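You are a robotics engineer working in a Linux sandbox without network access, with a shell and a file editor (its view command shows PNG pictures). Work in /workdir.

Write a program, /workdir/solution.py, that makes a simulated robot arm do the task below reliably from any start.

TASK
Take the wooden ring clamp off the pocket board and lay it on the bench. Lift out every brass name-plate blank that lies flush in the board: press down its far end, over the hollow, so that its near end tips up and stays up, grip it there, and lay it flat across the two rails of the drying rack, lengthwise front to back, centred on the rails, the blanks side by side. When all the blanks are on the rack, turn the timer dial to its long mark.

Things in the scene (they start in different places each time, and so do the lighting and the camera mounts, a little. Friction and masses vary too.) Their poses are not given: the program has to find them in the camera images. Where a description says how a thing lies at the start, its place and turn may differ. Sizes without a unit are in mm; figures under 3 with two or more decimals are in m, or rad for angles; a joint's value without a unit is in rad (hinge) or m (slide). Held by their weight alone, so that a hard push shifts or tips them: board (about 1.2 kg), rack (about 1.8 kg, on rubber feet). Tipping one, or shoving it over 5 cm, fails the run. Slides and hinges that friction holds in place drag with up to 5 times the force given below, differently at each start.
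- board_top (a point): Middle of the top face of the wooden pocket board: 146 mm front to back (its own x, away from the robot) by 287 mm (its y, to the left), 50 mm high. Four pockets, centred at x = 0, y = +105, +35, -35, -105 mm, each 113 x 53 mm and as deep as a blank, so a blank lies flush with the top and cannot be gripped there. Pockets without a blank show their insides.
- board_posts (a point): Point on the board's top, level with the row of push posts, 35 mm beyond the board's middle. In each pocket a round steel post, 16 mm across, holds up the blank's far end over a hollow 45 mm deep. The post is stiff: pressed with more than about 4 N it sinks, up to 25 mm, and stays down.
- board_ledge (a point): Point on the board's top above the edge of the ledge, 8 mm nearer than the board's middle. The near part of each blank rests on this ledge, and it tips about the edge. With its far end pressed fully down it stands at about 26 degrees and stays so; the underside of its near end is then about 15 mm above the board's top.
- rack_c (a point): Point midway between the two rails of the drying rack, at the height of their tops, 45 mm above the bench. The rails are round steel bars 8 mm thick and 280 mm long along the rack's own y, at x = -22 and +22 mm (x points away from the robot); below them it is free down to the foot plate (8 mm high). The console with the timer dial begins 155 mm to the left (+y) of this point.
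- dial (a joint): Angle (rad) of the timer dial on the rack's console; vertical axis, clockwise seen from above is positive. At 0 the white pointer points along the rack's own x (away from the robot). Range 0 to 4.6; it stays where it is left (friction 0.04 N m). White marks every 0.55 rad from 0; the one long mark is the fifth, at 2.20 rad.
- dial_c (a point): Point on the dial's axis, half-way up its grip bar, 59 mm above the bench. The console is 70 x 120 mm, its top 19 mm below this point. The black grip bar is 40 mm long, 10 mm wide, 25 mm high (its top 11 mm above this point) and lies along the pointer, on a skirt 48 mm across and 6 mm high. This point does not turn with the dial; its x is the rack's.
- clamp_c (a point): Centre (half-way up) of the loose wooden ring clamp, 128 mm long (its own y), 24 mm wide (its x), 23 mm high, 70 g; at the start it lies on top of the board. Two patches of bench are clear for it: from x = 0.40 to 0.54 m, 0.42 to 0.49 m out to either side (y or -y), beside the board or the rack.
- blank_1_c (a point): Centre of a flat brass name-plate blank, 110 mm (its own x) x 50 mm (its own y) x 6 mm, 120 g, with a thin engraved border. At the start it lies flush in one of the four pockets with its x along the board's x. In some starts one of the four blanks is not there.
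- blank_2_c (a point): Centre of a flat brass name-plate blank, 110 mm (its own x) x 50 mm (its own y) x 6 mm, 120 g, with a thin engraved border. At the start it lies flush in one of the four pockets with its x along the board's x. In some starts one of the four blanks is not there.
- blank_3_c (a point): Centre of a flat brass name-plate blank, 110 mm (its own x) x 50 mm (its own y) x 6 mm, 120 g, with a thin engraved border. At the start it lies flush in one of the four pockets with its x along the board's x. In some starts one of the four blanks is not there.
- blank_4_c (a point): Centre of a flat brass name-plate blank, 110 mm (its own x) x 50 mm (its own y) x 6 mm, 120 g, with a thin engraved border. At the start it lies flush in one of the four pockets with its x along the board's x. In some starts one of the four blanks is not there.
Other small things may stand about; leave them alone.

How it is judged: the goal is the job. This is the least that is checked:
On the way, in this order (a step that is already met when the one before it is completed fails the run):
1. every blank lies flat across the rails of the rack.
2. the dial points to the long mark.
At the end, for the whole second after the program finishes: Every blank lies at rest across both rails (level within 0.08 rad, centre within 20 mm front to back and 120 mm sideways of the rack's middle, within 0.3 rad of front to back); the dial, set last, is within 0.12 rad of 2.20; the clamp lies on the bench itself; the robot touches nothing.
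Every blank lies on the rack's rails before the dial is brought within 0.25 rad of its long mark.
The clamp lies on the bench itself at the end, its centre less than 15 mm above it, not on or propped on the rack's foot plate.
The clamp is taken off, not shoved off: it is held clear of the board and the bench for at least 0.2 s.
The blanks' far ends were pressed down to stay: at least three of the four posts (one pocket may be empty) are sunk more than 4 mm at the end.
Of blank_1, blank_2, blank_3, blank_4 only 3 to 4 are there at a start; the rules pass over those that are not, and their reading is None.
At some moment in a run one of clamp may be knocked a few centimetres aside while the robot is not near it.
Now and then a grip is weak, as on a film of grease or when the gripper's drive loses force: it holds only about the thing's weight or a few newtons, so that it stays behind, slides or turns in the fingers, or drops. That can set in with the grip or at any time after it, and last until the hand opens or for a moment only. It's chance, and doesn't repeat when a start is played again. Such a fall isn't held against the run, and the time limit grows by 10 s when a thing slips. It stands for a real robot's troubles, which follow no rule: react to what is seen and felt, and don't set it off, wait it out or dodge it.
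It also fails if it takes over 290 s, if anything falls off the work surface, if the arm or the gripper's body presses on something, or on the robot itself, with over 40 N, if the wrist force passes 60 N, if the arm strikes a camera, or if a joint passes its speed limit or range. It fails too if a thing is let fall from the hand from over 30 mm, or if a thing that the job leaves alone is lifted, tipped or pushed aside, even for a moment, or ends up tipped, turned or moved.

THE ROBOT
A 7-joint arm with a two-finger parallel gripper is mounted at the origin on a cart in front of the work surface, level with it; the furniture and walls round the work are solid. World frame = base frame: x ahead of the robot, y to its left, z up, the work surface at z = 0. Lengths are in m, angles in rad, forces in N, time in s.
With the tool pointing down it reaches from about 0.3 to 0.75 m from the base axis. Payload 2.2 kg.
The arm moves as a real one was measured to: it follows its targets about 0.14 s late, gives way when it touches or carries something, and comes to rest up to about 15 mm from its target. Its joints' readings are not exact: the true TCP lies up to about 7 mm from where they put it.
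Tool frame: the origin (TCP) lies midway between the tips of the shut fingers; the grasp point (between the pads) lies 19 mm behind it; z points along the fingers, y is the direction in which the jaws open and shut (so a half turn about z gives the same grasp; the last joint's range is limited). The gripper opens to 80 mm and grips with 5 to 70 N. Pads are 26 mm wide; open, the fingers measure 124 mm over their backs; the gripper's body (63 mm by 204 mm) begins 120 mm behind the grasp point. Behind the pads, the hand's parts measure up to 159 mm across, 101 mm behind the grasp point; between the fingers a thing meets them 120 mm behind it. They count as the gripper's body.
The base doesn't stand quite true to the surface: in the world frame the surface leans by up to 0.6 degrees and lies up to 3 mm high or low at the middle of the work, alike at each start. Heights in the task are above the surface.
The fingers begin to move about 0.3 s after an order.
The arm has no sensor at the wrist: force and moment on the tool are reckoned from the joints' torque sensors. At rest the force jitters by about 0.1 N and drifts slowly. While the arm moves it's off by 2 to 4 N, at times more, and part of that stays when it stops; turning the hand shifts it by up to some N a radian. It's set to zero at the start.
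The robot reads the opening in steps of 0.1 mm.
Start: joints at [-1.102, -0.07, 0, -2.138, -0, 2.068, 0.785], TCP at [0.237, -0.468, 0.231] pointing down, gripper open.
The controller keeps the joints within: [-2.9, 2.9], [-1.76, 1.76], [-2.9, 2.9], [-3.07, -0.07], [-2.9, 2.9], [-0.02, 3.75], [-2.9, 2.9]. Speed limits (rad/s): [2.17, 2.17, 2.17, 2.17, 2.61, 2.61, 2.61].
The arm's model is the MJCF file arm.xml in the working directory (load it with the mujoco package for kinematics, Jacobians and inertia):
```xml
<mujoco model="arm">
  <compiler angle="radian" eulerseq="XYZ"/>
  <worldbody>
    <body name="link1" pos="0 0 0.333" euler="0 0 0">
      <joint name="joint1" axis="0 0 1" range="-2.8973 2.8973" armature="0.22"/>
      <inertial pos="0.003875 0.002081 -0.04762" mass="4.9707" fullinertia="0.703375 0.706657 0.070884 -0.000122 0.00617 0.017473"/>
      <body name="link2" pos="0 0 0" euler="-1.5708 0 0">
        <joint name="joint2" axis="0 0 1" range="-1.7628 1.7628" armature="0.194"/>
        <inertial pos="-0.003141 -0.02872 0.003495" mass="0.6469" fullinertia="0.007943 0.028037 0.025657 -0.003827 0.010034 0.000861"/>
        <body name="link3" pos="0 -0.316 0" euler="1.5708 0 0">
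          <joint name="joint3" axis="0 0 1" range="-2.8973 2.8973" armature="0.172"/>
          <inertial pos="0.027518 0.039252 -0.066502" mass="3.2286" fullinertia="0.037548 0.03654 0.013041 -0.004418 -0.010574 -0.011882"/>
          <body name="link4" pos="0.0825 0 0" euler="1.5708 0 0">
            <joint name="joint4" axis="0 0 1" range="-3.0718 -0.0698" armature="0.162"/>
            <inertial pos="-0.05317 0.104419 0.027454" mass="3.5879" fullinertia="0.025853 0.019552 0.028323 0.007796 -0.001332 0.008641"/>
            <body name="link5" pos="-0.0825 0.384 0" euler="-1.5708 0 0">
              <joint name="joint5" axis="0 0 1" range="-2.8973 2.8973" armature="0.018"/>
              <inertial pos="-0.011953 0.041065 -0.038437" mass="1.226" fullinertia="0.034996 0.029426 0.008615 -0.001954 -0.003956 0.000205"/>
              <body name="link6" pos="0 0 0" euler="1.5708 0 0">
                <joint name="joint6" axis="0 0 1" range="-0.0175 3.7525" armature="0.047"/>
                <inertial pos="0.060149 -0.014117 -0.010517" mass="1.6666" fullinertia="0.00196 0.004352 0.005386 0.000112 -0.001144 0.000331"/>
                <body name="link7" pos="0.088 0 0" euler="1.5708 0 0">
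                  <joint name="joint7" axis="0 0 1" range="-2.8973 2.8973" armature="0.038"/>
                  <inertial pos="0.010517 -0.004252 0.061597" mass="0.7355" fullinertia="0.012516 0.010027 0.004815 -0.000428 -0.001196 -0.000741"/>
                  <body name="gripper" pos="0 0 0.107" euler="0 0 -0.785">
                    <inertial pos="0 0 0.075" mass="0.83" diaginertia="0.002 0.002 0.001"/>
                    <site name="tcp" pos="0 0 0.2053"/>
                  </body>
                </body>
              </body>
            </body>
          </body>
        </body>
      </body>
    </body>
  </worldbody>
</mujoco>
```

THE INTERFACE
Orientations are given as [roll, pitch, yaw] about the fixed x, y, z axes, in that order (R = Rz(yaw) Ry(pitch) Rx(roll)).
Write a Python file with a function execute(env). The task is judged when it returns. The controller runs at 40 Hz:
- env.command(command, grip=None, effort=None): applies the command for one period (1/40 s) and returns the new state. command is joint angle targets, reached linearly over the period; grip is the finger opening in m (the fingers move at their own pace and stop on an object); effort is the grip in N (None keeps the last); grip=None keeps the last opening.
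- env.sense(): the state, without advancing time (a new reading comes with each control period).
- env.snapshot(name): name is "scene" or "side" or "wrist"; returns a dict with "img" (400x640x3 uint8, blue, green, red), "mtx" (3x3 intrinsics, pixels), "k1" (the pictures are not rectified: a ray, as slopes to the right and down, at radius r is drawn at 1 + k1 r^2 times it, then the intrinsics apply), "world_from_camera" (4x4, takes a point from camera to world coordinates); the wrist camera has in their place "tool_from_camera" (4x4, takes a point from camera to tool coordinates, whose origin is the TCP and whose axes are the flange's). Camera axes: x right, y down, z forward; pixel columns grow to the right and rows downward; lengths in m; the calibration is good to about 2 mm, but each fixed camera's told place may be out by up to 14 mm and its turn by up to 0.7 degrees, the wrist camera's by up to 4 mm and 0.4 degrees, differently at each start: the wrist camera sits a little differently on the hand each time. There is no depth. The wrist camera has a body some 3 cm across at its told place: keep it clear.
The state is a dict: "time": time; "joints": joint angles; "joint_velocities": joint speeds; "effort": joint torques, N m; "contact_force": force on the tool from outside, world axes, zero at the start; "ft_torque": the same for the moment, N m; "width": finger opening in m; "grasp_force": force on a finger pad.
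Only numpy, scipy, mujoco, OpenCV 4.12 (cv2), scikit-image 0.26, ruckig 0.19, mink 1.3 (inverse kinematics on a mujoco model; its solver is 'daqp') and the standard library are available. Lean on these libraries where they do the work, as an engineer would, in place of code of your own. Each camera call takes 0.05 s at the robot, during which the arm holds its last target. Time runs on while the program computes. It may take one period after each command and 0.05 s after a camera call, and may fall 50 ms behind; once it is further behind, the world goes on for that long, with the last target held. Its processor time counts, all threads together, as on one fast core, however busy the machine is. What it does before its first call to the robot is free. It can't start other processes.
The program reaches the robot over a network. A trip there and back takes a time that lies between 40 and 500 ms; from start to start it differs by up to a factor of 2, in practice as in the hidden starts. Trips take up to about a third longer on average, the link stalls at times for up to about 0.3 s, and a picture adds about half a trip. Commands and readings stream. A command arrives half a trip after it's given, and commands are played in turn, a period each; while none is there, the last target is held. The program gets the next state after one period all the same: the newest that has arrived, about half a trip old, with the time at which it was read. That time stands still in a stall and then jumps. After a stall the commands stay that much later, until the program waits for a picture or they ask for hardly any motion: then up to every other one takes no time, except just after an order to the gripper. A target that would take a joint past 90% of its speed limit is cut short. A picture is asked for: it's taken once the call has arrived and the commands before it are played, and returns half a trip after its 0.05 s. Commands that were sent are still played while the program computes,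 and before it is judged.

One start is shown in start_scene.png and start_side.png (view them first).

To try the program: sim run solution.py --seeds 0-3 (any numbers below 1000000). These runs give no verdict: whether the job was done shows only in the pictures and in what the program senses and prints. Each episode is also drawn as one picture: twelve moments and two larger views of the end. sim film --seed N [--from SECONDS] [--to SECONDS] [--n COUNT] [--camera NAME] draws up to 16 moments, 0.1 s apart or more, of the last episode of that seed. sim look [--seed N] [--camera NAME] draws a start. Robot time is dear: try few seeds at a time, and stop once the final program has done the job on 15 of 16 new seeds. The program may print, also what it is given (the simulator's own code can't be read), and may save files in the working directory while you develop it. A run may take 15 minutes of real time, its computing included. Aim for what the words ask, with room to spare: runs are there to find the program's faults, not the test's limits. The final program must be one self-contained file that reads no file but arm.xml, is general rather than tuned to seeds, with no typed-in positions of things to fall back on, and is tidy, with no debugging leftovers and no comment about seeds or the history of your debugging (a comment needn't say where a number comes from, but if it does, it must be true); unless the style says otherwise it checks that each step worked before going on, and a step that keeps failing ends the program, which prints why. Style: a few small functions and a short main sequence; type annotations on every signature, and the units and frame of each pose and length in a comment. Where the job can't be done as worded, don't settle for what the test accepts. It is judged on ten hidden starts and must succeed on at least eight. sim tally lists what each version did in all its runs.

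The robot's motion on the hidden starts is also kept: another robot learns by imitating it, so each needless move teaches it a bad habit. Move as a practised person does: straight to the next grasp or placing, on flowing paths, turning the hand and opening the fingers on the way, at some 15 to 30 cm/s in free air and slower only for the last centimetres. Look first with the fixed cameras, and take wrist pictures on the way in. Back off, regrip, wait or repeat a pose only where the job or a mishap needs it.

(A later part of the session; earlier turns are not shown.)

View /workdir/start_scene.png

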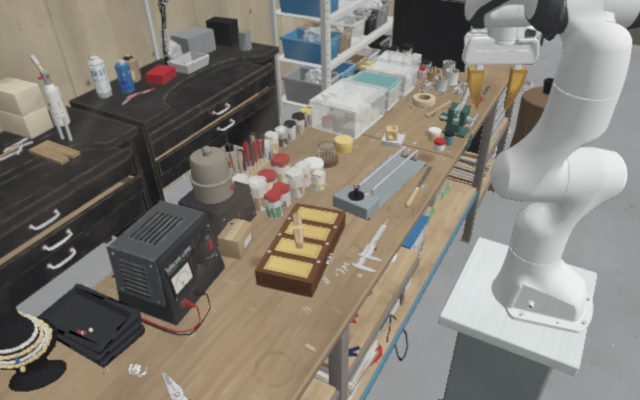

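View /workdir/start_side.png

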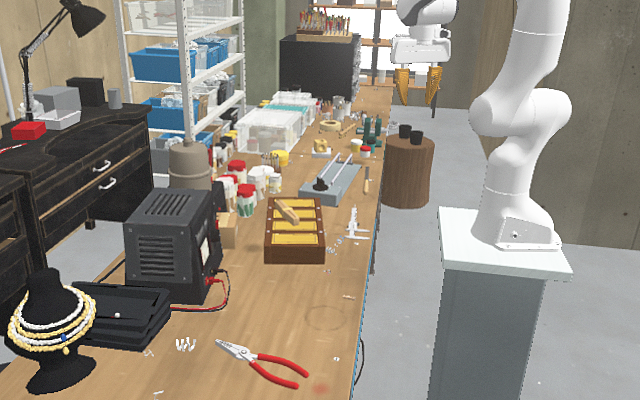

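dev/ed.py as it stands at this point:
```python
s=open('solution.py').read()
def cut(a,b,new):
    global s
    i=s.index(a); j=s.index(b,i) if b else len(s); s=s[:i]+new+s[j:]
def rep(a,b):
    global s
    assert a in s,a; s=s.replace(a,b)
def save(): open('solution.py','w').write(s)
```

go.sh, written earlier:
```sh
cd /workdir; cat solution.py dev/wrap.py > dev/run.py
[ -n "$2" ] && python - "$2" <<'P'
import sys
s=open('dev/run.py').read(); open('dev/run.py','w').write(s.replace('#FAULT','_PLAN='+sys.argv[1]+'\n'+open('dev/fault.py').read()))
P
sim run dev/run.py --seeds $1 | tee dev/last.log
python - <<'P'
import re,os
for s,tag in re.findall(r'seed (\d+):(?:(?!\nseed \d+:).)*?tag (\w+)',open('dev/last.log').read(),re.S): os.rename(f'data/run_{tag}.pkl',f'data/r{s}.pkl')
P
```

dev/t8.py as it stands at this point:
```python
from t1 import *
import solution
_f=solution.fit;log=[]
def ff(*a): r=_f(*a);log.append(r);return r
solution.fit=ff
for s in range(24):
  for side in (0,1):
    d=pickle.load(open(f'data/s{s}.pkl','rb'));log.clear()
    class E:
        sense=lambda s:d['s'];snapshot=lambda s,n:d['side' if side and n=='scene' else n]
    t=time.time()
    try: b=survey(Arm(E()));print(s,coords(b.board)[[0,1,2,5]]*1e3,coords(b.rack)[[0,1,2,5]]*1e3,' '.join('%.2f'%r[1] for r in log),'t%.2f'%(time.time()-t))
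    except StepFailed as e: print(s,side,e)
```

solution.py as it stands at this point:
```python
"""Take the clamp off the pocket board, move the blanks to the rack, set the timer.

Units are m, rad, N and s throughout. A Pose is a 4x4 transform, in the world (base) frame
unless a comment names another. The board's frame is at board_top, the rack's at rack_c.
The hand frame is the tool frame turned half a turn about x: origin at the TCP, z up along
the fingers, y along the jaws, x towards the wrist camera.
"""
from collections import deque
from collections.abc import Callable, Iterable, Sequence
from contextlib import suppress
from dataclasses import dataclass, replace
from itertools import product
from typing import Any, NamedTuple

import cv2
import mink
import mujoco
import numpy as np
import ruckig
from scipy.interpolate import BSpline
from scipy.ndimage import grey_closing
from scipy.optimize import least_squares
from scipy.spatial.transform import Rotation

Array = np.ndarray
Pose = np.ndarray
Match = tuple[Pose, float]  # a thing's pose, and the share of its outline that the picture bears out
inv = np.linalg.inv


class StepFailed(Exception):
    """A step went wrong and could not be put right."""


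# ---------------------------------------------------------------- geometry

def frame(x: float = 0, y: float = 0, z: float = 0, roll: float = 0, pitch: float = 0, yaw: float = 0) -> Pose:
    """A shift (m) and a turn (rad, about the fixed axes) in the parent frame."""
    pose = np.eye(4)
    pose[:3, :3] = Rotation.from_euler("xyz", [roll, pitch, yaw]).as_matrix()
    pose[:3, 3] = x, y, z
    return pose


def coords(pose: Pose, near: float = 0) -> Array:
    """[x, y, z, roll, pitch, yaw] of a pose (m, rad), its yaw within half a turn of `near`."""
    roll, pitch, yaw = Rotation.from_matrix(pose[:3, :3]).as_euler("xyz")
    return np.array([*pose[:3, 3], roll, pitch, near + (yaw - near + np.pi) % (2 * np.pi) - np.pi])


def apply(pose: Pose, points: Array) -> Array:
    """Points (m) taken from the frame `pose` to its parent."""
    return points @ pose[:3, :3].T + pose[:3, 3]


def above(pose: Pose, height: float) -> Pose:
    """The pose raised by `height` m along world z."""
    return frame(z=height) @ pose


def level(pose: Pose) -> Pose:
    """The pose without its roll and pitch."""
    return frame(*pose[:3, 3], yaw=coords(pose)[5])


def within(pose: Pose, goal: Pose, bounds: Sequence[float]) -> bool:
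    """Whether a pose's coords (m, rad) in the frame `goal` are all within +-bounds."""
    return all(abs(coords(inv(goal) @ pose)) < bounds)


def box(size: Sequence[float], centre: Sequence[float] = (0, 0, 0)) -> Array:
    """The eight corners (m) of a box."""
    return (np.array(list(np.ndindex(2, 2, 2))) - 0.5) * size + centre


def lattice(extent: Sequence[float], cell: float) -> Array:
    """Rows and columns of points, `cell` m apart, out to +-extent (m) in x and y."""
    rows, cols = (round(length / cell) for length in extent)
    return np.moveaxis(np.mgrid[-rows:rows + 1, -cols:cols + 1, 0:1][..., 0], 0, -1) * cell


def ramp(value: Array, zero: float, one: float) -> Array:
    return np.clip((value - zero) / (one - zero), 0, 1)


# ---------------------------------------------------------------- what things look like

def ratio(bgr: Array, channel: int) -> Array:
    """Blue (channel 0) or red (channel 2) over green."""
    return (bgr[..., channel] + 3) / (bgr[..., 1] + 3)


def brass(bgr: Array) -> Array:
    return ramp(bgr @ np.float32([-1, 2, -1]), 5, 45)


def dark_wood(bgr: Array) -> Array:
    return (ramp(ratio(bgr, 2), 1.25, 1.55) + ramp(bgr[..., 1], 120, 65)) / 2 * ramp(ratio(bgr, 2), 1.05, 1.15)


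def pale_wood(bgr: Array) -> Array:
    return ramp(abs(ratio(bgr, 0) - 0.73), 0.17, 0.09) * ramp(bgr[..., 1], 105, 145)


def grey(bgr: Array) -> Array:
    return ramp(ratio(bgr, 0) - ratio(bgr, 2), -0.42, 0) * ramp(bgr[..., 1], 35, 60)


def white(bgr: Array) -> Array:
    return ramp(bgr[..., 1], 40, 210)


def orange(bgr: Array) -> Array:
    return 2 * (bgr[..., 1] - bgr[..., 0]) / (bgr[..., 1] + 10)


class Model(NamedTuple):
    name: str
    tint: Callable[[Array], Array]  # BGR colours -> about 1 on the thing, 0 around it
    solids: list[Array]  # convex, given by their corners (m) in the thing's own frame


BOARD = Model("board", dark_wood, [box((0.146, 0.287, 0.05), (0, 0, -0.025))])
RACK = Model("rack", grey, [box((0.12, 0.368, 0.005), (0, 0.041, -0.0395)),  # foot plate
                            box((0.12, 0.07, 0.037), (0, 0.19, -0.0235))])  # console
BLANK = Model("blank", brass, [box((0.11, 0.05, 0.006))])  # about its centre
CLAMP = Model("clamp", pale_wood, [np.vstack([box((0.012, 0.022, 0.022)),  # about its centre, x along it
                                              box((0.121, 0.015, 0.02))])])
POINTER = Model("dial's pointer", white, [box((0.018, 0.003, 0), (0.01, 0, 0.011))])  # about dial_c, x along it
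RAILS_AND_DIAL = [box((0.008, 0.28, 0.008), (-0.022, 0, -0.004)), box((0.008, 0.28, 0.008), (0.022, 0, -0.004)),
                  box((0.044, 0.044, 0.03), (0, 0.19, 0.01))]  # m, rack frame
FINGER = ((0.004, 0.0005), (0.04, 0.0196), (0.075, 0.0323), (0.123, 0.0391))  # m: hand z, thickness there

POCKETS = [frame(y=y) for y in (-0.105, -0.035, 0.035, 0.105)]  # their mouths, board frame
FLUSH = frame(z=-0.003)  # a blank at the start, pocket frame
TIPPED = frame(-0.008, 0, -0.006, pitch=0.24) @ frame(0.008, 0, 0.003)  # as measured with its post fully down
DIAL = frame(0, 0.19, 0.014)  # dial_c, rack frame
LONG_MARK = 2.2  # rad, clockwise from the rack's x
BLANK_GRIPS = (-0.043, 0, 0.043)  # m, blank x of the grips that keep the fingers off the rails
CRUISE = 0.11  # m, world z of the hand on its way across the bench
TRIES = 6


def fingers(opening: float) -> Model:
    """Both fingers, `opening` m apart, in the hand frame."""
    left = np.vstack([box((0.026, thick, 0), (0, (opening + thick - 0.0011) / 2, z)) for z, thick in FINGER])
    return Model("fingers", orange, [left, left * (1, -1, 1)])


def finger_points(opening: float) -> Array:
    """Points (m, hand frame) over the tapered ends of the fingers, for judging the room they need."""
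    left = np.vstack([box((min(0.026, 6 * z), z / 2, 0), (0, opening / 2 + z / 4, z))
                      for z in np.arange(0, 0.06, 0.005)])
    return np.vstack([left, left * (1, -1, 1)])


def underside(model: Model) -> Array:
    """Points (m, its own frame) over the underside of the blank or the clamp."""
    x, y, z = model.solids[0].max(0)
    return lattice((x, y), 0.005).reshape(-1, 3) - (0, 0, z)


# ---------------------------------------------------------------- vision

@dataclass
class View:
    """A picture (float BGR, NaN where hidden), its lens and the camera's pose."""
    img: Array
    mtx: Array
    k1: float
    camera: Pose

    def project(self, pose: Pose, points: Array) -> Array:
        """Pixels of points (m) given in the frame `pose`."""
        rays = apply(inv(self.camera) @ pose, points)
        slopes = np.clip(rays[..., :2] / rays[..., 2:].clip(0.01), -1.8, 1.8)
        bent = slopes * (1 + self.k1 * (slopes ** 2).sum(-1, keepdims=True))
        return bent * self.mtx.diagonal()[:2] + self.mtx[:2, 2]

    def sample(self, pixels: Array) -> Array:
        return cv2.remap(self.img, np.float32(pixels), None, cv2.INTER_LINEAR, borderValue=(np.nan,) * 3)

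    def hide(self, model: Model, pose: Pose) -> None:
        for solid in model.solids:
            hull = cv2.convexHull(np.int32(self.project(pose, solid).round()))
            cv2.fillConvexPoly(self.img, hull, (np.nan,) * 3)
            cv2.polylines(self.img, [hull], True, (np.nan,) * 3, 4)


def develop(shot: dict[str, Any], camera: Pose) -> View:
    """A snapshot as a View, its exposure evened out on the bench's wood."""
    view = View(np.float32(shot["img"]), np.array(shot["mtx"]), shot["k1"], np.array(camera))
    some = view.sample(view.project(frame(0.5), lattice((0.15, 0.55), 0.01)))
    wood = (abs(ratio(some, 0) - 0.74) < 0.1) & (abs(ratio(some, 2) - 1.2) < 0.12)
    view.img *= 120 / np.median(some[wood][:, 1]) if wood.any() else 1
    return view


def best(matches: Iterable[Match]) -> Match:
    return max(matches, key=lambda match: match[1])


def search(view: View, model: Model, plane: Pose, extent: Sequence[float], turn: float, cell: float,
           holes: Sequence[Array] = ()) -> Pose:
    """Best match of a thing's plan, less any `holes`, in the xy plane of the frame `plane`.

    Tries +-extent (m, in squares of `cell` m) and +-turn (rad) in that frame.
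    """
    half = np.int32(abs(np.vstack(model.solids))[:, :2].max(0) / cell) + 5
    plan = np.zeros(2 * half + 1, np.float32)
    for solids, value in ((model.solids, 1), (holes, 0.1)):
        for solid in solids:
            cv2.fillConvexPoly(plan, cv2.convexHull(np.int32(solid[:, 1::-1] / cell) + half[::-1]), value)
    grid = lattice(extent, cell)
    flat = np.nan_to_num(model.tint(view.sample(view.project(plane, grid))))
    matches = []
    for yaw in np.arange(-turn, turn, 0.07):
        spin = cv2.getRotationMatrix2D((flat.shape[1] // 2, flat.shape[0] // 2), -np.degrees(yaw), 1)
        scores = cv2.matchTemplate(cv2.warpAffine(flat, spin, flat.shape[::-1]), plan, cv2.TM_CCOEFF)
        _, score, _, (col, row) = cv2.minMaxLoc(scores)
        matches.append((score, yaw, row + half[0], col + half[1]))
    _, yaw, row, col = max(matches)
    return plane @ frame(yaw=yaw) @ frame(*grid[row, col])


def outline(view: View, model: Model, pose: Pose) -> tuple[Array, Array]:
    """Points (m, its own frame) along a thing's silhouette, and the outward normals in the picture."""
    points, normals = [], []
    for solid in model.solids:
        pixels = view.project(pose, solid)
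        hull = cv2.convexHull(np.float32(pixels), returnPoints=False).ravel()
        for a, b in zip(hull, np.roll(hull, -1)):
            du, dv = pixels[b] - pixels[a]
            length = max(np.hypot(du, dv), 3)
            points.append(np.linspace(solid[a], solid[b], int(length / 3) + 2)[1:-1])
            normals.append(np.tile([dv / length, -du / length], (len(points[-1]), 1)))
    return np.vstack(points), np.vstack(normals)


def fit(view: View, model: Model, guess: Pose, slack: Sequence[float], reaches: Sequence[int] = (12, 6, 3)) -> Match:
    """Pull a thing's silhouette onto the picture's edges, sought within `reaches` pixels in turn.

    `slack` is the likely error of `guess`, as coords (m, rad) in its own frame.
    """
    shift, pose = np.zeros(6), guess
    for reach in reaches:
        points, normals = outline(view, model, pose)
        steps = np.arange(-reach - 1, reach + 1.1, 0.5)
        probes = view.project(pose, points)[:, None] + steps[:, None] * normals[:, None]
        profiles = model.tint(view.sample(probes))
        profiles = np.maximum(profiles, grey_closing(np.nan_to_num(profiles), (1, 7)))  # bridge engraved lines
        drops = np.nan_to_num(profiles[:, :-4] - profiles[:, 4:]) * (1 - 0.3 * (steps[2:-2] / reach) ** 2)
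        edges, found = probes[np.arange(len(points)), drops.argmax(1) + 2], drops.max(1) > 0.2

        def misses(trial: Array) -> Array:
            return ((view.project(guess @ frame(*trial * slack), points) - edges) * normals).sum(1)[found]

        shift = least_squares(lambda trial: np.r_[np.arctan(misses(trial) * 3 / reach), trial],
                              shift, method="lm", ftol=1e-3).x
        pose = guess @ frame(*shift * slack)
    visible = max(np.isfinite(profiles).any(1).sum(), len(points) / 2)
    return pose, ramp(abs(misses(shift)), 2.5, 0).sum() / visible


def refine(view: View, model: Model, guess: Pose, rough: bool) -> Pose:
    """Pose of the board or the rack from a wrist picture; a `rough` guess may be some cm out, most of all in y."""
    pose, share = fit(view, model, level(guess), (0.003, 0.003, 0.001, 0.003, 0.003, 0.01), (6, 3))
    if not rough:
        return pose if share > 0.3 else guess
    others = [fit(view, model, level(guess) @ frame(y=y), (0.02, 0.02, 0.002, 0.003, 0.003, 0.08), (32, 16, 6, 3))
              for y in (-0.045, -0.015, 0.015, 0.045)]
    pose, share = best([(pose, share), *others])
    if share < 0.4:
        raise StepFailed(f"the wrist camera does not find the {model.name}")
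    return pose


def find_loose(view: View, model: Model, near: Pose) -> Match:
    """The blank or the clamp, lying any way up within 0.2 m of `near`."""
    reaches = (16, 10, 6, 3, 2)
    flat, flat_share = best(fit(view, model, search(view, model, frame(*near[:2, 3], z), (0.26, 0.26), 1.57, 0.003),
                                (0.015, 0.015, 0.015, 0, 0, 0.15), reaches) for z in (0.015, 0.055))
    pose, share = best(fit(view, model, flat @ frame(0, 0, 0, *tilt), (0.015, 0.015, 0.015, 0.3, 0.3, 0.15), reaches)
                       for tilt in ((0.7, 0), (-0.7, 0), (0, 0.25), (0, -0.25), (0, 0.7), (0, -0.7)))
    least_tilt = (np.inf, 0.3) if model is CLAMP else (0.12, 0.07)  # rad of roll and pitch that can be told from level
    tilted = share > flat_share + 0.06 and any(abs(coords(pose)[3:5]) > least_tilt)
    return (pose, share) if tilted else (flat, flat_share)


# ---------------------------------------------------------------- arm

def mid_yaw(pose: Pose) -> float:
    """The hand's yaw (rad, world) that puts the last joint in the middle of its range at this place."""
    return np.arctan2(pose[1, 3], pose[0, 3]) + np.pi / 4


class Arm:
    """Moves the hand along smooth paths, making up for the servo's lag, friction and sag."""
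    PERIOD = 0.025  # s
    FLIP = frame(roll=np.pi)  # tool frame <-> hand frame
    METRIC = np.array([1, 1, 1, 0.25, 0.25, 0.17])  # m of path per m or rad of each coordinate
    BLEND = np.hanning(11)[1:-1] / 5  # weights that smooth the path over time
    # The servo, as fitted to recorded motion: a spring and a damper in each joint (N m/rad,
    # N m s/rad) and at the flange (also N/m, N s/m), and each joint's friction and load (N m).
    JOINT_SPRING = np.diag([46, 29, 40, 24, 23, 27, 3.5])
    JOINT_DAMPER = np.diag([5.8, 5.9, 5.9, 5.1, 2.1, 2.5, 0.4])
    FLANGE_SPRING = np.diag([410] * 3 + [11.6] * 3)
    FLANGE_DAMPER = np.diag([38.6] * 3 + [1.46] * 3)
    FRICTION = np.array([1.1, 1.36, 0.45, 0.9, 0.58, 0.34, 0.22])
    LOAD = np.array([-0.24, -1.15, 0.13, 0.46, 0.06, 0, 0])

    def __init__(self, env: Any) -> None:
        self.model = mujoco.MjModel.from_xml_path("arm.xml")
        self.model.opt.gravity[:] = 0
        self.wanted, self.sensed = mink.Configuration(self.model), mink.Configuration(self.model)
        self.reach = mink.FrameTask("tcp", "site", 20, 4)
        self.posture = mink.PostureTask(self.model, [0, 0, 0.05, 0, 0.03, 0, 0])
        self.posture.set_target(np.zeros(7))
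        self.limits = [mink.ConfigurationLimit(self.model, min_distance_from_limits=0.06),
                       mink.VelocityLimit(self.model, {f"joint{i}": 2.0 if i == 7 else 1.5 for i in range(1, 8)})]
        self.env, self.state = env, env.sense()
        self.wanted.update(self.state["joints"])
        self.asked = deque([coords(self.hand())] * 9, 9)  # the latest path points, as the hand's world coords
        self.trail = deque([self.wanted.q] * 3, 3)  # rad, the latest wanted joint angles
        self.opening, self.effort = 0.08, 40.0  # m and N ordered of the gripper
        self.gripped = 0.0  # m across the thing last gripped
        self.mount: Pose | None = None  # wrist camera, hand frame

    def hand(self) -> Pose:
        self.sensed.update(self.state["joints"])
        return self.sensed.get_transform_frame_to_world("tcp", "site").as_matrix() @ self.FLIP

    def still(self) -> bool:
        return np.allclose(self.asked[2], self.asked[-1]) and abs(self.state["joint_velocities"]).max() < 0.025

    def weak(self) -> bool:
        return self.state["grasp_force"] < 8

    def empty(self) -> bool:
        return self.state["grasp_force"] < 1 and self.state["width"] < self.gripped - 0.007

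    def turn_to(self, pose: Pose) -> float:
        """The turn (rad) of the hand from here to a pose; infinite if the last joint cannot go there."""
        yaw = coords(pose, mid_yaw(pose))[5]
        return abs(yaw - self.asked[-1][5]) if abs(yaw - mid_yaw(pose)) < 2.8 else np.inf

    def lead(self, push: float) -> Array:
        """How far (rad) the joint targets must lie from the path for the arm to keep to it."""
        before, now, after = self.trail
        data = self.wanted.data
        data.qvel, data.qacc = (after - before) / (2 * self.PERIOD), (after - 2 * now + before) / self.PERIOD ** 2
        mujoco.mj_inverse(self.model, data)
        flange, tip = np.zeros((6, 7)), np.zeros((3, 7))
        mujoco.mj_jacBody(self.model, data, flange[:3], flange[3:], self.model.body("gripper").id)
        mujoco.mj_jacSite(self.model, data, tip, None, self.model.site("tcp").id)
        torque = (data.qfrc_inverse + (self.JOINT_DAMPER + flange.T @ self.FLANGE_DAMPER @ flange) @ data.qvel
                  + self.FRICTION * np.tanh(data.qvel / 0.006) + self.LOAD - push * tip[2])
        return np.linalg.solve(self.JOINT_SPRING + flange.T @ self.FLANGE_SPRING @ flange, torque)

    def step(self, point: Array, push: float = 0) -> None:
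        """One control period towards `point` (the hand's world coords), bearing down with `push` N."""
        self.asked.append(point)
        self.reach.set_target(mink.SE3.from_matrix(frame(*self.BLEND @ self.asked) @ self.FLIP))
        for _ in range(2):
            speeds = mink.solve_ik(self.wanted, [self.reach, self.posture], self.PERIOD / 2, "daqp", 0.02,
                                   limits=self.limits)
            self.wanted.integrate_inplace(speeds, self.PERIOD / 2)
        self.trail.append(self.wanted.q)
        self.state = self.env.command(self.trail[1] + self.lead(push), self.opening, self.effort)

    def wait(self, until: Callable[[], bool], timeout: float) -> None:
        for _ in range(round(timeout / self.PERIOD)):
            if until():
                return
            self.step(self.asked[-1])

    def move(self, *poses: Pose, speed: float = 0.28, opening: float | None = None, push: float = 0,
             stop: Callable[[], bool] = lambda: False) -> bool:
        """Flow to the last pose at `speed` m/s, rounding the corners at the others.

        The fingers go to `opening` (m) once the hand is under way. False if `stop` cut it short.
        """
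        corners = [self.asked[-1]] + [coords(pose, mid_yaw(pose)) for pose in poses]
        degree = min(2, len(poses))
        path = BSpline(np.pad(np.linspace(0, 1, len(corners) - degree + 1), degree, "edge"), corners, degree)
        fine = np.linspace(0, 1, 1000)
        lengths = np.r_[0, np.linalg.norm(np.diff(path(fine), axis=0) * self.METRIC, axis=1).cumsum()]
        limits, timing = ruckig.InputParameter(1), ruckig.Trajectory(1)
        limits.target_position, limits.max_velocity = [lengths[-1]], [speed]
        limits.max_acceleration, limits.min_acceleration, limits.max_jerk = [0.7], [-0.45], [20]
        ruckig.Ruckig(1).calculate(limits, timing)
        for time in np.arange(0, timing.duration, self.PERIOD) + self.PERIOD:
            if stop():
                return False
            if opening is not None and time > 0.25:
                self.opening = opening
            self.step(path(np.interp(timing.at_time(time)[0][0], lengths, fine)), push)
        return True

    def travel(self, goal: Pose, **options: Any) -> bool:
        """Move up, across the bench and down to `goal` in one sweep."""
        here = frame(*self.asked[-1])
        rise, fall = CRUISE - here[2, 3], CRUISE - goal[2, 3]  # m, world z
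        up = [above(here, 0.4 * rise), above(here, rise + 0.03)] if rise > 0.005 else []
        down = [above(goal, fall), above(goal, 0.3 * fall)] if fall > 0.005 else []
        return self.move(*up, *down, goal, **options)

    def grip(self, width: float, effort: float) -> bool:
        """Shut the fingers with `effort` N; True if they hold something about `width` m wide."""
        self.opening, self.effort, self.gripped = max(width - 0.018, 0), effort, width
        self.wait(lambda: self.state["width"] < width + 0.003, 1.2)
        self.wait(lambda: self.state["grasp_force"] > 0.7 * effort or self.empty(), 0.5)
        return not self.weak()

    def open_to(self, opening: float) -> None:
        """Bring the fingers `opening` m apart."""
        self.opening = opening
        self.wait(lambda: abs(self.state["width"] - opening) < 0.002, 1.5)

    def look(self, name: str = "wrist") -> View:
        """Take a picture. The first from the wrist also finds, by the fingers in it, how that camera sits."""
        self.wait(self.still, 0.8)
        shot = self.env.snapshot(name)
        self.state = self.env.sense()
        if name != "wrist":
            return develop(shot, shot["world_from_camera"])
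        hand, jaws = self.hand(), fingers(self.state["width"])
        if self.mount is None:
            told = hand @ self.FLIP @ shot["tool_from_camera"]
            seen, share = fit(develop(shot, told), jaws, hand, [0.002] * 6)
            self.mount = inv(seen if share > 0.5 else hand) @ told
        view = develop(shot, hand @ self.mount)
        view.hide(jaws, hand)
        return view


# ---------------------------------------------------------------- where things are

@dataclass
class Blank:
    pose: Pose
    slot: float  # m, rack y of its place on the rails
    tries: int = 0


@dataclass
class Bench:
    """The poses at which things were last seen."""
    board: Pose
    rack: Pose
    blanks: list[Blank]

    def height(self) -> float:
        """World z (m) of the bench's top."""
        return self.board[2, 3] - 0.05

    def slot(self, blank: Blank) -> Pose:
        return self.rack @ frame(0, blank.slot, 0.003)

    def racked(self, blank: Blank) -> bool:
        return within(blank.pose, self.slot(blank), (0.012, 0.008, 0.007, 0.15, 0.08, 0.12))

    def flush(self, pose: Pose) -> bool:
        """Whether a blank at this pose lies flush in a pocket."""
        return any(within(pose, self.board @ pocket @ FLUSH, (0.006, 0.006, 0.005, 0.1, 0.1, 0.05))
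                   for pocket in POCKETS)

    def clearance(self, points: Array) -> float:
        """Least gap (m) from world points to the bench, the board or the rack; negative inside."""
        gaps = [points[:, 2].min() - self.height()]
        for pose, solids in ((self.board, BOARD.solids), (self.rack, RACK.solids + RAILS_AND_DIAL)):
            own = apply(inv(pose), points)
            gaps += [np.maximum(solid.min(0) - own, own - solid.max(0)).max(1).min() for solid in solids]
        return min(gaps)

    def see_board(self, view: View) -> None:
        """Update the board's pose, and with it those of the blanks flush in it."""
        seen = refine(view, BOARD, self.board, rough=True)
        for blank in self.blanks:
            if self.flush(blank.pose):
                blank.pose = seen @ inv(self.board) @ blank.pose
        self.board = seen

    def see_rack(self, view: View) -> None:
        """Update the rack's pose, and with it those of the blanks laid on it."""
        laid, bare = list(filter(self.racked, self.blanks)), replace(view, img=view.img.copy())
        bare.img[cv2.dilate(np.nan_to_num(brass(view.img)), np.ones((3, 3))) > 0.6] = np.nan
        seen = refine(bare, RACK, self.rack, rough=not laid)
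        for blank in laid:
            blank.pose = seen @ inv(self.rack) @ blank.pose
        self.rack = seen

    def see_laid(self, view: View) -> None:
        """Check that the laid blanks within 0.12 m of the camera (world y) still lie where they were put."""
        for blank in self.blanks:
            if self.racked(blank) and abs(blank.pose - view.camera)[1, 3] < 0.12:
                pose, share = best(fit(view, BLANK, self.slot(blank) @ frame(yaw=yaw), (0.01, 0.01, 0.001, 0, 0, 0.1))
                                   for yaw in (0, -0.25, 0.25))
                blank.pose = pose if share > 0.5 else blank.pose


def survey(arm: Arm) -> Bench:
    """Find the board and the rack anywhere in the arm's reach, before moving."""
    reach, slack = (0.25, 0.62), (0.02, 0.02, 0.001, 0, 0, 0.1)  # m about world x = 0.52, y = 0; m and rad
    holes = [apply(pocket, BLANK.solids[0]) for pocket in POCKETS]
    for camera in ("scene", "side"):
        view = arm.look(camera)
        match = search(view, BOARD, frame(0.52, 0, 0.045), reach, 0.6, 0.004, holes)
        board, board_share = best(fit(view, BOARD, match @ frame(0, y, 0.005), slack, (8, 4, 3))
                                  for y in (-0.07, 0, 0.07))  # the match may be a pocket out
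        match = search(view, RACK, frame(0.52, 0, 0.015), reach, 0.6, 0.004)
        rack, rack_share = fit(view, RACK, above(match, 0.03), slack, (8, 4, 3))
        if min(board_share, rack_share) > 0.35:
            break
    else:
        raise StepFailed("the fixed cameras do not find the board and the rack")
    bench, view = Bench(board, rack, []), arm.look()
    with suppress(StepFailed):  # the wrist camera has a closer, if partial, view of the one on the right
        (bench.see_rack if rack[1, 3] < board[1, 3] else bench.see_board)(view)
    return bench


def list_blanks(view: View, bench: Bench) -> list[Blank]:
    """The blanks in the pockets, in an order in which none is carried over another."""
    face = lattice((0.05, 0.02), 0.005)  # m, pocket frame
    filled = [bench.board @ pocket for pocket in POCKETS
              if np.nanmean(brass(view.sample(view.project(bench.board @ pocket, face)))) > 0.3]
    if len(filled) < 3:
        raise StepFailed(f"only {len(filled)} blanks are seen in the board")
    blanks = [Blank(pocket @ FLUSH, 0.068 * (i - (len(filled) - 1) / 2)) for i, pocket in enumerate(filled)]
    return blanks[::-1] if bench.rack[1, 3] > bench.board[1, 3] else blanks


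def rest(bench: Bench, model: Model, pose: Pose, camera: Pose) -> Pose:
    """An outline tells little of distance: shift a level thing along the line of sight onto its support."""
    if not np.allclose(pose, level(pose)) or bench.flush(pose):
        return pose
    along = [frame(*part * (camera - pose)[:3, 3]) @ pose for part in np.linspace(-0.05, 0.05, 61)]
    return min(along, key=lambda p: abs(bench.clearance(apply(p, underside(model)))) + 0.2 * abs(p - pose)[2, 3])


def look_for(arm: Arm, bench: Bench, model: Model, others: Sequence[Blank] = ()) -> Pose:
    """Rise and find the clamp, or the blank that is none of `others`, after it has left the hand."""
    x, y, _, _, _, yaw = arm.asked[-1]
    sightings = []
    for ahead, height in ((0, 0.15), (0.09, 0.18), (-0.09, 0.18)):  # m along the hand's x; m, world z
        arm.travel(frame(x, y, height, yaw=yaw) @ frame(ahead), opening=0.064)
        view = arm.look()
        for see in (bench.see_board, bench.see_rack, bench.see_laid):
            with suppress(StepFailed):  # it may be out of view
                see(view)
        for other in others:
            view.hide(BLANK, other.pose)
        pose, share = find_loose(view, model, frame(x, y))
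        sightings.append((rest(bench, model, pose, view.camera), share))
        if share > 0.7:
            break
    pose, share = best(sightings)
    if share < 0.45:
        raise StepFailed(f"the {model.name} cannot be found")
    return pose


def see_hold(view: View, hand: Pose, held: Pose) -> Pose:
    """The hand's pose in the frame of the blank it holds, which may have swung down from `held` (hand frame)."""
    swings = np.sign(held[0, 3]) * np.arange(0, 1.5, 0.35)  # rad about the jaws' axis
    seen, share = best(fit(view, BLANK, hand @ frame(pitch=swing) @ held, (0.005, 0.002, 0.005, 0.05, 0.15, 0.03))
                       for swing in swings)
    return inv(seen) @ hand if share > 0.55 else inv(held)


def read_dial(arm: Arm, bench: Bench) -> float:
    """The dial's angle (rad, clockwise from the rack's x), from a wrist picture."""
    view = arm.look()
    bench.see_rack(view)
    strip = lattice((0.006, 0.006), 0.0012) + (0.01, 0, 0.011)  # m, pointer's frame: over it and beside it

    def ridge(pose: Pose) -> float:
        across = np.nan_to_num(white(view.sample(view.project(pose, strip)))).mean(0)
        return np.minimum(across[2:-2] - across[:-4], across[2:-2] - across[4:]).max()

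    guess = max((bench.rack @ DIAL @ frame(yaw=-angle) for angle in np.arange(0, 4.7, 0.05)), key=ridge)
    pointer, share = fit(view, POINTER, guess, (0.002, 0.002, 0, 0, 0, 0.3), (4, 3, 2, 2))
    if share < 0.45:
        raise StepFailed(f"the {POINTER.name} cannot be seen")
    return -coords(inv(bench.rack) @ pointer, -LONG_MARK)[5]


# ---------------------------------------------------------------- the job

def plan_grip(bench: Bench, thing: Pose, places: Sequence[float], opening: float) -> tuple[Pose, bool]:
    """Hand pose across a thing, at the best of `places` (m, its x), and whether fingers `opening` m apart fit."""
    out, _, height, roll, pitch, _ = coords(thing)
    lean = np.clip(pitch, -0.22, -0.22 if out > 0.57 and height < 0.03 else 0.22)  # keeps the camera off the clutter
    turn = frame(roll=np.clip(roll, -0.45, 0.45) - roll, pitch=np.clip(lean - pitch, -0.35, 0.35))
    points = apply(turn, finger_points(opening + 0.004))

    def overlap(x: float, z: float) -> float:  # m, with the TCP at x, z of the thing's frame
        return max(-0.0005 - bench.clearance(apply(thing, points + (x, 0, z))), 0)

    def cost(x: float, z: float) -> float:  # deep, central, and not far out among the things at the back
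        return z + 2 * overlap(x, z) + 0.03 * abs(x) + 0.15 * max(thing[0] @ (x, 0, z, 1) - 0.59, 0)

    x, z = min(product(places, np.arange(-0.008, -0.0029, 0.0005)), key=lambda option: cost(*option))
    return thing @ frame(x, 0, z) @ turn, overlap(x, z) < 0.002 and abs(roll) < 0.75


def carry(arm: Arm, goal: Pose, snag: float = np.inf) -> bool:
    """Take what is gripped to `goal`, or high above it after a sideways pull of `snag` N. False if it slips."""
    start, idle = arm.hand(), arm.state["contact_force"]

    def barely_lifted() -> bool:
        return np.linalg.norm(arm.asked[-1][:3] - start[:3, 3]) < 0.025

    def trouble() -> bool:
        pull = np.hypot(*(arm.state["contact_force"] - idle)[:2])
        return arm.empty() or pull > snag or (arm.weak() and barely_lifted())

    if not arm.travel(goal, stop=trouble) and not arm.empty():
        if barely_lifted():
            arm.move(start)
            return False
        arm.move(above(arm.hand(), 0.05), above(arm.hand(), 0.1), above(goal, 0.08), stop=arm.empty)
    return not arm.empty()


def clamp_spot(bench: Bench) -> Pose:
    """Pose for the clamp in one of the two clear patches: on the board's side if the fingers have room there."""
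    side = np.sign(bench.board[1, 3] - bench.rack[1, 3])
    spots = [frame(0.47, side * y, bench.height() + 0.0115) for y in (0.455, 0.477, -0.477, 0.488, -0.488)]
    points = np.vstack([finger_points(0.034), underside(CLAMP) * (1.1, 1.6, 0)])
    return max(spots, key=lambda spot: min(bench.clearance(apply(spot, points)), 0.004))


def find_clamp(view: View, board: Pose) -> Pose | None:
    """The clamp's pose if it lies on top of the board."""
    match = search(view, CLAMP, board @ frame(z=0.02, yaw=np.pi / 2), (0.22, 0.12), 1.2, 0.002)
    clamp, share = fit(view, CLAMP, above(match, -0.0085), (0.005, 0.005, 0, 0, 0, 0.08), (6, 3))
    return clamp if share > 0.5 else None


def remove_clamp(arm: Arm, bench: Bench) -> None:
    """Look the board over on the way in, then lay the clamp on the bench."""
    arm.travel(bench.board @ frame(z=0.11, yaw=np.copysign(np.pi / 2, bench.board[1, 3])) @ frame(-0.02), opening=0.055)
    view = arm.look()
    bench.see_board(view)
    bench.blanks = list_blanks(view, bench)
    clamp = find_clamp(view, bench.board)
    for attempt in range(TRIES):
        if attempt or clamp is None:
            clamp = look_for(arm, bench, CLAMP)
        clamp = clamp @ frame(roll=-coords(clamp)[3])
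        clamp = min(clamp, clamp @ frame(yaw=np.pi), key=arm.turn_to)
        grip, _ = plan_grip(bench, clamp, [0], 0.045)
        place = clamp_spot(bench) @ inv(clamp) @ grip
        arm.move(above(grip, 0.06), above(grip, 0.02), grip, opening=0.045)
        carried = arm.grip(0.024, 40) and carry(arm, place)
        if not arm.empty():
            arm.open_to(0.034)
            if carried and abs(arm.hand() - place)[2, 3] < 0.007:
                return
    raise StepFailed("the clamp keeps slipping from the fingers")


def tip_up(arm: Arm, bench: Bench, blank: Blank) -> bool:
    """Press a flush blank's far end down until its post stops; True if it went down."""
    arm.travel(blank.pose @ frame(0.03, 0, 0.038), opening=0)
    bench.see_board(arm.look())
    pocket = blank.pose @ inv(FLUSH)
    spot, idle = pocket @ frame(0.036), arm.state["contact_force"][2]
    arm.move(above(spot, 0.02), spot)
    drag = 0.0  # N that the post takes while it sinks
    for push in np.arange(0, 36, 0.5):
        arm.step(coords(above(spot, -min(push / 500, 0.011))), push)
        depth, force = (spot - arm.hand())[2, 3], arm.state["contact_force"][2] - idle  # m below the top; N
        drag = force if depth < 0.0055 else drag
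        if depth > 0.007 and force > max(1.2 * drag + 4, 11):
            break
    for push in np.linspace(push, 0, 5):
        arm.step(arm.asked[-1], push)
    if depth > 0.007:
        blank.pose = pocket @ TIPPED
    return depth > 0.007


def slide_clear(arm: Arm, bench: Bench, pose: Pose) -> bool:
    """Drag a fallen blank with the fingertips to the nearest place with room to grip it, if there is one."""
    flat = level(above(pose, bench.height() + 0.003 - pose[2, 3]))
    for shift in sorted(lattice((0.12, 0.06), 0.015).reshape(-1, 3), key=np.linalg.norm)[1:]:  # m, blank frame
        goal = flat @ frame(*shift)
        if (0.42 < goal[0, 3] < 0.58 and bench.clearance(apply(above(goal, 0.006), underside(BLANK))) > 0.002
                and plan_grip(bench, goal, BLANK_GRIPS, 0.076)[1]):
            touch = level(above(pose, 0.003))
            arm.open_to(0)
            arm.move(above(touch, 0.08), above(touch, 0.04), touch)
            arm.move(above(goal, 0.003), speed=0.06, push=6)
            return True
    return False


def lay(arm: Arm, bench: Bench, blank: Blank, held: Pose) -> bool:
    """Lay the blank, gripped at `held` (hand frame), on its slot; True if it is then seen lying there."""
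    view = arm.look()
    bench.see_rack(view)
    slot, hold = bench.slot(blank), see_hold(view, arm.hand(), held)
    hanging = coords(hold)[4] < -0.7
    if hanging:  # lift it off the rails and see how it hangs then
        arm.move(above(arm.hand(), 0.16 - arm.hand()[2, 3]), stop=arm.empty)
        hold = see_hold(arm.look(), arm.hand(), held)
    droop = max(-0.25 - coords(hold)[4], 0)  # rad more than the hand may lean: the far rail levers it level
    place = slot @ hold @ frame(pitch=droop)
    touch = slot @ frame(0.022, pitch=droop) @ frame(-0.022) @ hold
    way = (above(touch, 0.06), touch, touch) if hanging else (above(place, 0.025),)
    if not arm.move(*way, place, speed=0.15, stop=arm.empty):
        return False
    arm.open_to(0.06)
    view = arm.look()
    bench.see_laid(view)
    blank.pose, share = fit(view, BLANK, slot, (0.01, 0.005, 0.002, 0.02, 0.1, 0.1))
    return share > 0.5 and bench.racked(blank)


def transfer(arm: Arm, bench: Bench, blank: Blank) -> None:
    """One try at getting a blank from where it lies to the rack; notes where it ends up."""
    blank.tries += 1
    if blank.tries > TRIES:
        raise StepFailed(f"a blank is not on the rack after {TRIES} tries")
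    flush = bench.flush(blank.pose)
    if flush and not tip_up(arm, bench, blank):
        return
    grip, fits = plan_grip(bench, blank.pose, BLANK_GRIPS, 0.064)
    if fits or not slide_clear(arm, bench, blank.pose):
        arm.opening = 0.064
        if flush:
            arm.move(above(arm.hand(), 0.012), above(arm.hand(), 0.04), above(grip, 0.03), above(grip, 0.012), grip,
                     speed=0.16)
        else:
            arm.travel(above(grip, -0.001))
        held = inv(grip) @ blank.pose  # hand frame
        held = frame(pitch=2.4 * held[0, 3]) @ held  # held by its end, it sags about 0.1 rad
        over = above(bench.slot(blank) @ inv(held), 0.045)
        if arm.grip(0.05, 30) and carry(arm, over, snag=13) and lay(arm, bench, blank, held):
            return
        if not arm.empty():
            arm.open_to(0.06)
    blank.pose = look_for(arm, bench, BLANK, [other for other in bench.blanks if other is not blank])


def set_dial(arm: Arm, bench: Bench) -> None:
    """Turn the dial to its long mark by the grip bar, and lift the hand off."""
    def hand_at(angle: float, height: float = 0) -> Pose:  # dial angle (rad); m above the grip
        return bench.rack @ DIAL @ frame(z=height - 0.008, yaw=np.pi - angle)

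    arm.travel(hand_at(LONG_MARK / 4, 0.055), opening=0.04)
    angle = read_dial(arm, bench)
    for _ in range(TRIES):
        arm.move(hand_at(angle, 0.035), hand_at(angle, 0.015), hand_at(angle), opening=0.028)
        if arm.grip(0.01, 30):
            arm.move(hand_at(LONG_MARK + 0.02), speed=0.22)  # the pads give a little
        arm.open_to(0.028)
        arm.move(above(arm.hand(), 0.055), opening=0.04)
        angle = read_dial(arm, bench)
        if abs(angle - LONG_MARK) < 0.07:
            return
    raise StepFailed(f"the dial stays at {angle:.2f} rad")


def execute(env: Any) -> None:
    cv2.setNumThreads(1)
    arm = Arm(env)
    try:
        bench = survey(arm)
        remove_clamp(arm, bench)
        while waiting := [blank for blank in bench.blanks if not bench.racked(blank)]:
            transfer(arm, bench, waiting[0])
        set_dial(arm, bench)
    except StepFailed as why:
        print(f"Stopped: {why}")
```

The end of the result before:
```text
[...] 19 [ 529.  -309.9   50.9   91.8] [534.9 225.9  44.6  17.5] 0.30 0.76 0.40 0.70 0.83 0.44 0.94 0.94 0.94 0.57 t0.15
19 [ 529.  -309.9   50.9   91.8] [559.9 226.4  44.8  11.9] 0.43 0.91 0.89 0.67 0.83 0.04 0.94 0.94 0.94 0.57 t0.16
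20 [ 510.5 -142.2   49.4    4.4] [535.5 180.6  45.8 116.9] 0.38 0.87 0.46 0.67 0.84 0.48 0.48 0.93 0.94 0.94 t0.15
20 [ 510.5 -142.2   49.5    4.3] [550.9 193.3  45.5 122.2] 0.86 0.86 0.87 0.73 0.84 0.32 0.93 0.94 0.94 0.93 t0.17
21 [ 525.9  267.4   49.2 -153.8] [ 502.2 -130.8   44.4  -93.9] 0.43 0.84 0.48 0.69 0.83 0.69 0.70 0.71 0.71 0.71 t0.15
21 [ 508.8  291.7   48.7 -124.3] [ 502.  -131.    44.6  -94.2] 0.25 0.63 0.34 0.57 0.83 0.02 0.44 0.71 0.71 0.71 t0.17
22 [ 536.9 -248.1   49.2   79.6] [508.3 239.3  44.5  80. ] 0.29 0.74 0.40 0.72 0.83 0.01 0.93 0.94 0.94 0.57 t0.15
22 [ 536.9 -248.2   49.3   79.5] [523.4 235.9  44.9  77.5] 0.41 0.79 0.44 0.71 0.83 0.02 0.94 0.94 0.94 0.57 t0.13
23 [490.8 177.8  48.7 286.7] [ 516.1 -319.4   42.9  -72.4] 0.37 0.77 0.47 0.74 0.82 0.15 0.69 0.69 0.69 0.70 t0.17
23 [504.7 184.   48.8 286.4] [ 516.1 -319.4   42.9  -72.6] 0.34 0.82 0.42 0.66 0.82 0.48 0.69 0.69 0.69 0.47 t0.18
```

```bash
cd /workdir; PYTHONPATH=dev python - <<'E'
from ed import *
cut("    reach, slack = (0.25","    bench, view = Bench(",'''    holes = [apply(pocket, BLANK.solids[0]) for pocket in POCKETS]
    views = [arm.look("scene"), arm.look("side")]
    board, board_share = best(find_standing(view, BOARD, 0.05, 0.045, holes) for view in views)
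    rack, rack_share = best(find_standing(view, RACK, 0.045, 0.015) for view in views)
    if min(board_share, rack_share) < 0.35:
        raise StepFailed("the fixed cameras do not find the board and the rack")
''')
rep("def refine(",'''def find_standing(view: View, model: Model, height: float, plan_height: float, holes: Sequence[Array] = ()) -> Match:
    """The board or the rack, anywhere in the arm's reach. Heights (m, world z) of its frame and its plainest face."""
    match = search(view, model, frame(0.52, 0, plan_height), (0.25, 0.62), 0.6, 0.004, holes)
    return best(fit(view, model, match @ frame(0, y, height - plan_height), (0.02, 0.02, 0.001, 0, 0, 0.1), (8, 4, 3))
                for y in (-0.07, 0, 0.07))  # the match may be a pocket or the console out


def refine(''')
rep('"""Find the board and the rack anywhere in the arm\'s reach, before moving."""','"""Find the board and the rack before moving."""')
save()
E
sed -i 's/for side in (0,1)/for side in (0,)/' dev/t8.py; python dev/t8.py | cut -c1-125
```

```bash
cd /workdir; bash dev/go.sh 2-3; bash dev/go.sh 18 "{3:(.45,'ease',.45),4:(.9,'ease',.4)}"
```

```text
0 [ 500.5  280.6   48.4 -176.1] [ 542.5 -153.6   46.5   51.3] 0.35 0.72 0.41 0.20 0.50 0.28 0.44 0.73 0.34 0.54 0.55 0.35 0.8
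1 [ 522.6 -304.4   50.4   50.9] [522.1 115.6  44.7 -22.1] 0.26 0.66 0.34 0.85 0.90 0.86 0.43 0.66 0.35 0.40 0.70 0.30 0.83 0.
2 [564.2 294.3  48.7  27.2] [ 471.1 -326.4   43.5 -111.9] 0.20 0.46 0.35 0.28 0.64 0.35 0.39 0.71 0.39 0.68 0.70 0.32 0.83 0.
3 [ 519.4 -283.7   50.3   39.2] [535.3 124.8  45.  -71.1] 0.80 0.41 0.35 0.78 0.78 0.42 0.30 0.42 0.72 0.46 0.65 0.26 0.84 0.
4 [542.7 126.8  49.5 -51.2] [ 506.7 -320.3   45.8  -80.2] 0.33 0.79 0.41 0.21 0.66 0.33 0.38 0.70 0.34 0.59 0.59 0.31 0.84 0.
5 [ 536.6 -263.2   49.9   50.2] [531.2 191.6  45.2 -97.5] 0.84 0.45 0.35 0.34 0.78 0.43 0.46 0.74 0.40 0.38 0.71 0.36 0.85 0.
6 [541.9 177.8  49.8 -12.8] [ 532.5 -226.9   46.3  -44.2] 0.38 0.89 0.50 0.35 0.87 0.43 0.41 0.63 0.34 0.58 0.38 0.27 0.83 0.
7 [ 523.8 -172.4   49.2 -193.8] [549.5 186.9  45.   84. ] 0.34 0.72 0.43 0.80 0.81 0.42 0.41 0.70 0.29 0.67 0.70 0.23 0.81 0.
8 [492.6 191.6  50.1 282.1] [ 507.4 -252.8   45.8  -33.4] 0.41 0.88 0.48 0.37 0.88 0.43 0.40 0.70 0.43 0.55 0.65 0.33 0.83 0.
9 [ 527.2 -146.5   48.6  107.1] [543.  271.1  44.9  99.9] 0.27 0.66 0.42 0.49 0.57 0.37 0.47 0.76 0.40 0.33 0.60 0.25 0.80 0.
10 [523.7 228.5  48.8 259.7] [ 533.9 -262.    44.8   82.3] 0.35 0.77 0.44 0.33 0.74 0.40 0.42 0.74 0.38 0.66 0.65 0.25 0.84 0
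11 [535.5  98.2  49.5 -67.3] [ 493.6 -307.4   43.9  -89.4] 0.32 0.74 0.44 0.31 0.88 0.47 0.42 0.73 0.38 0.58 0.58 0.37 0.80 0
12 [ 535.1 -208.    50.2   72.6] [516.5 248.5  45.1 -89.2] 0.34 0.88 0.47 0.89 0.90 0.91 0.47 0.75 0.39 0.43 0.73 0.35 0.83 0
13 [ 513.3 -126.4   48.    20.7] [ 528.2  207.7   45.1 -119.6] 0.32 0.81 0.47 0.83 0.84 0.49 0.44 0.70 0.37 0.36 0.72 0.34 0.
14 [ 521.5 -269.2   50.1 -119.7] [564.4  71.6  44.6  54. ] 0.26 0.66 0.38 0.79 0.77 0.74 0.44 0.72 0.38 0.67 0.69 0.30 0.84 0
15 [519.2 336.3  48.4 286. ] [ 533.2 -127.9   46.6  -42.5] 0.29 0.58 0.38 0.34 0.78 0.42 0.41 0.72 0.41 0.56 0.62 0.36 0.82 0
16 [ 517.3 -315.1   50.5  178.5] [510.  183.9  45.3  89.1] 0.29 0.61 0.35 0.87 0.87 0.85 0.41 0.67 0.31 0.37 0.78 0.35 0.83 0
17 [508.6 198.7  50.5  82.4] [ 498.5 -206.2   46.4   23.4] 0.35 0.78 0.40 0.92 0.45 0.39 0.42 0.71 0.33 0.57 0.56 0.49 0.82 0
18 [547.5 317.2  48.7 -10.3] [ 523.9 -300.5   43.4  -88.9] 0.29 0.59 0.42 0.26 0.66 0.43 0.43 0.70 0.37 0.67 0.67 0.30 0.83 0
19 [ 529.  -309.9   50.9   91.8] [534.9 225.9  44.6  17.5] 0.30 0.76 0.40 0.43 0.91 0.89 0.44 0.70 0.37 0.31 0.67 0.26 0.83 0
20 [ 510.5 -142.2   49.5    4.3] [550.9 193.3  45.5 122.2] 0.38 0.87 0.46 0.86 0.86 0.87 0.39 0.67 0.33 0.47 0.73 0.33 0.84 0
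21 [ 525.9  267.4   49.2 -153.8] [ 502.2 -130.8   44.4  -93.9] 0.43 0.84 0.48 0.25 0.63 0.34 0.43 0.69 0.31 0.55 0.57 0.35 0.
22 [ 536.9 -248.2   49.3   79.5] [508.3 239.3  44.5  80. ] 0.29 0.74 0.40 0.41 0.79 0.44 0.43 0.72 0.32 0.33 0.71 0.31 0.83 0
23 [504.7 184.   48.8 286.4] [ 516.1 -319.4   42.9  -72.4] 0.37 0.77 0.47 0.34 0.82 0.42 0.43 0.74 0.40 0.67 0.66 0.30 0.82 0
```

```text
seed 2: ran (54.55 s, 1.05 s of it while the program computed)
  peaks (forces smoothed over 0.04 s; joint_speed as a share of its limit): {'wrist_N': 17.85, 'joint_speed': 0.59}
  printed:
    0.5 survey (array([564.2, 294.3,  27.2]), array([ 471. , -326.4, -112. ]))
    9.5 remove_clamp (3, array([470.9, 454.8,   4.4]))
    20.3 lay True [1.9 0.8 2.4 0.  7.7 3.4]
    32.7 lay True [ 0.1  1.3  2.2 -1.5 12.7 -0.1]
    45.6 lay True [ 1.1  1.1  2.  -1.  11.3 -0.4]
    48.6 read_dial (0.89, 0.9, array([553.1, 269.4,   2. ]), array([ 470.3, -328.5, -116.2]))
    53.1 read_dial (2.242, 0.84, array([553.1, 269.4,   2. ]), array([ 468.1, -329.1, -112.8]))
    tag 3764f8b8
seed 3: ran (57.83 s, 1.56 s of it while the program computed)
  peaks (forces smoothed over 0.04 s; joint_speed as a share of its limit): {'wrist_N': 15.62, 'joint_speed': 0.59}
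  printed:
    0.5 survey (array([ 519.2, -283.8,   37.4]), array([535.3, 124.8, -71.1]))
    7.5 remove_clamp (3, array([ 470.7, -475.5,    5.6]))
    15.6 look_for ('blank', array([ 513.7, -177.3,   45.2,   -1.9,  259.5,   35.1]), np.float64(1.0))
    19.9 look_for ('blank', array([ 514. , -176.9,   45.7,   -4.8,  261.7,   28.8]), np.float64(0.99))
    26.0 lay True [ 0.3  0.2  2.5 -1.4  8.3  3.3]
    37.0 lay True [ 1.1 -0.2  1.7 -2.5  8.1  0.7]
    48.0 lay True [-0.4  1.1  1.1 -2.6 -0.2  5.4]
    51.2 read_dial (0.108, 0.93, array([ 515. , -283. ,   25.6]), array([533.9, 120.7, -88.6]))
    56.4 read_dial (2.204, 0.86, array([ 515. , -283. ,   25.6]), array([531.1, 120.6, -86.4]))
    tag cc78f67a
seed 2 drawn, picture: /workdir/pics/film_48_2.png
seed 3 drawn, picture: /workdir/pics/film_48_3.png
2 run
seed 18: ran (73.79 s, 1.32 s of it while the program computed)
  peaks (forces smoothed over 0.04 s; joint_speed as a share of its limit): {'wrist_N': 11.4, 'joint_speed': 0.63}
  printed:
    0.6 survey (array([547.5, 317.2, -10.3]), array([ 523.9, -300.5,  -89. ]))
    12.1 remove_clamp (4, array([ 470. , -476.2,    5.5]))
    23.9 lay True [1.7 2.  3.3 0.8 3.2 1.6]
    33.6 look_for ('blank', array([  498.1,    42.9,     3.5,     0. ,     0. , -1481.9]), np.float64(0.98))
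    40.9 lay True [  0.8   1.2   2.7   0.9 -10.4  -0.9]
    52.7 lay True [ 0.4  0.8  3.4 -0.6 10.   1.2]
    64.5 lay True [ 0.3  0.4  2.9  0.5  3.9 -0.5]
    67.7 read_dial (0.859, 0.89, array([549.2, 298.2, -33. ]), array([ 521.6, -304.3,  -91.1]))
    72.3 read_dial (2.207, 0.88, array([549.2, 298.2, -33. ]), array([ 518.7, -304.7,  -89. ]))
    tag b5d7aa93
seed 18 drawn, picture: /workdir/pics/film_49_18.png
1 run
```

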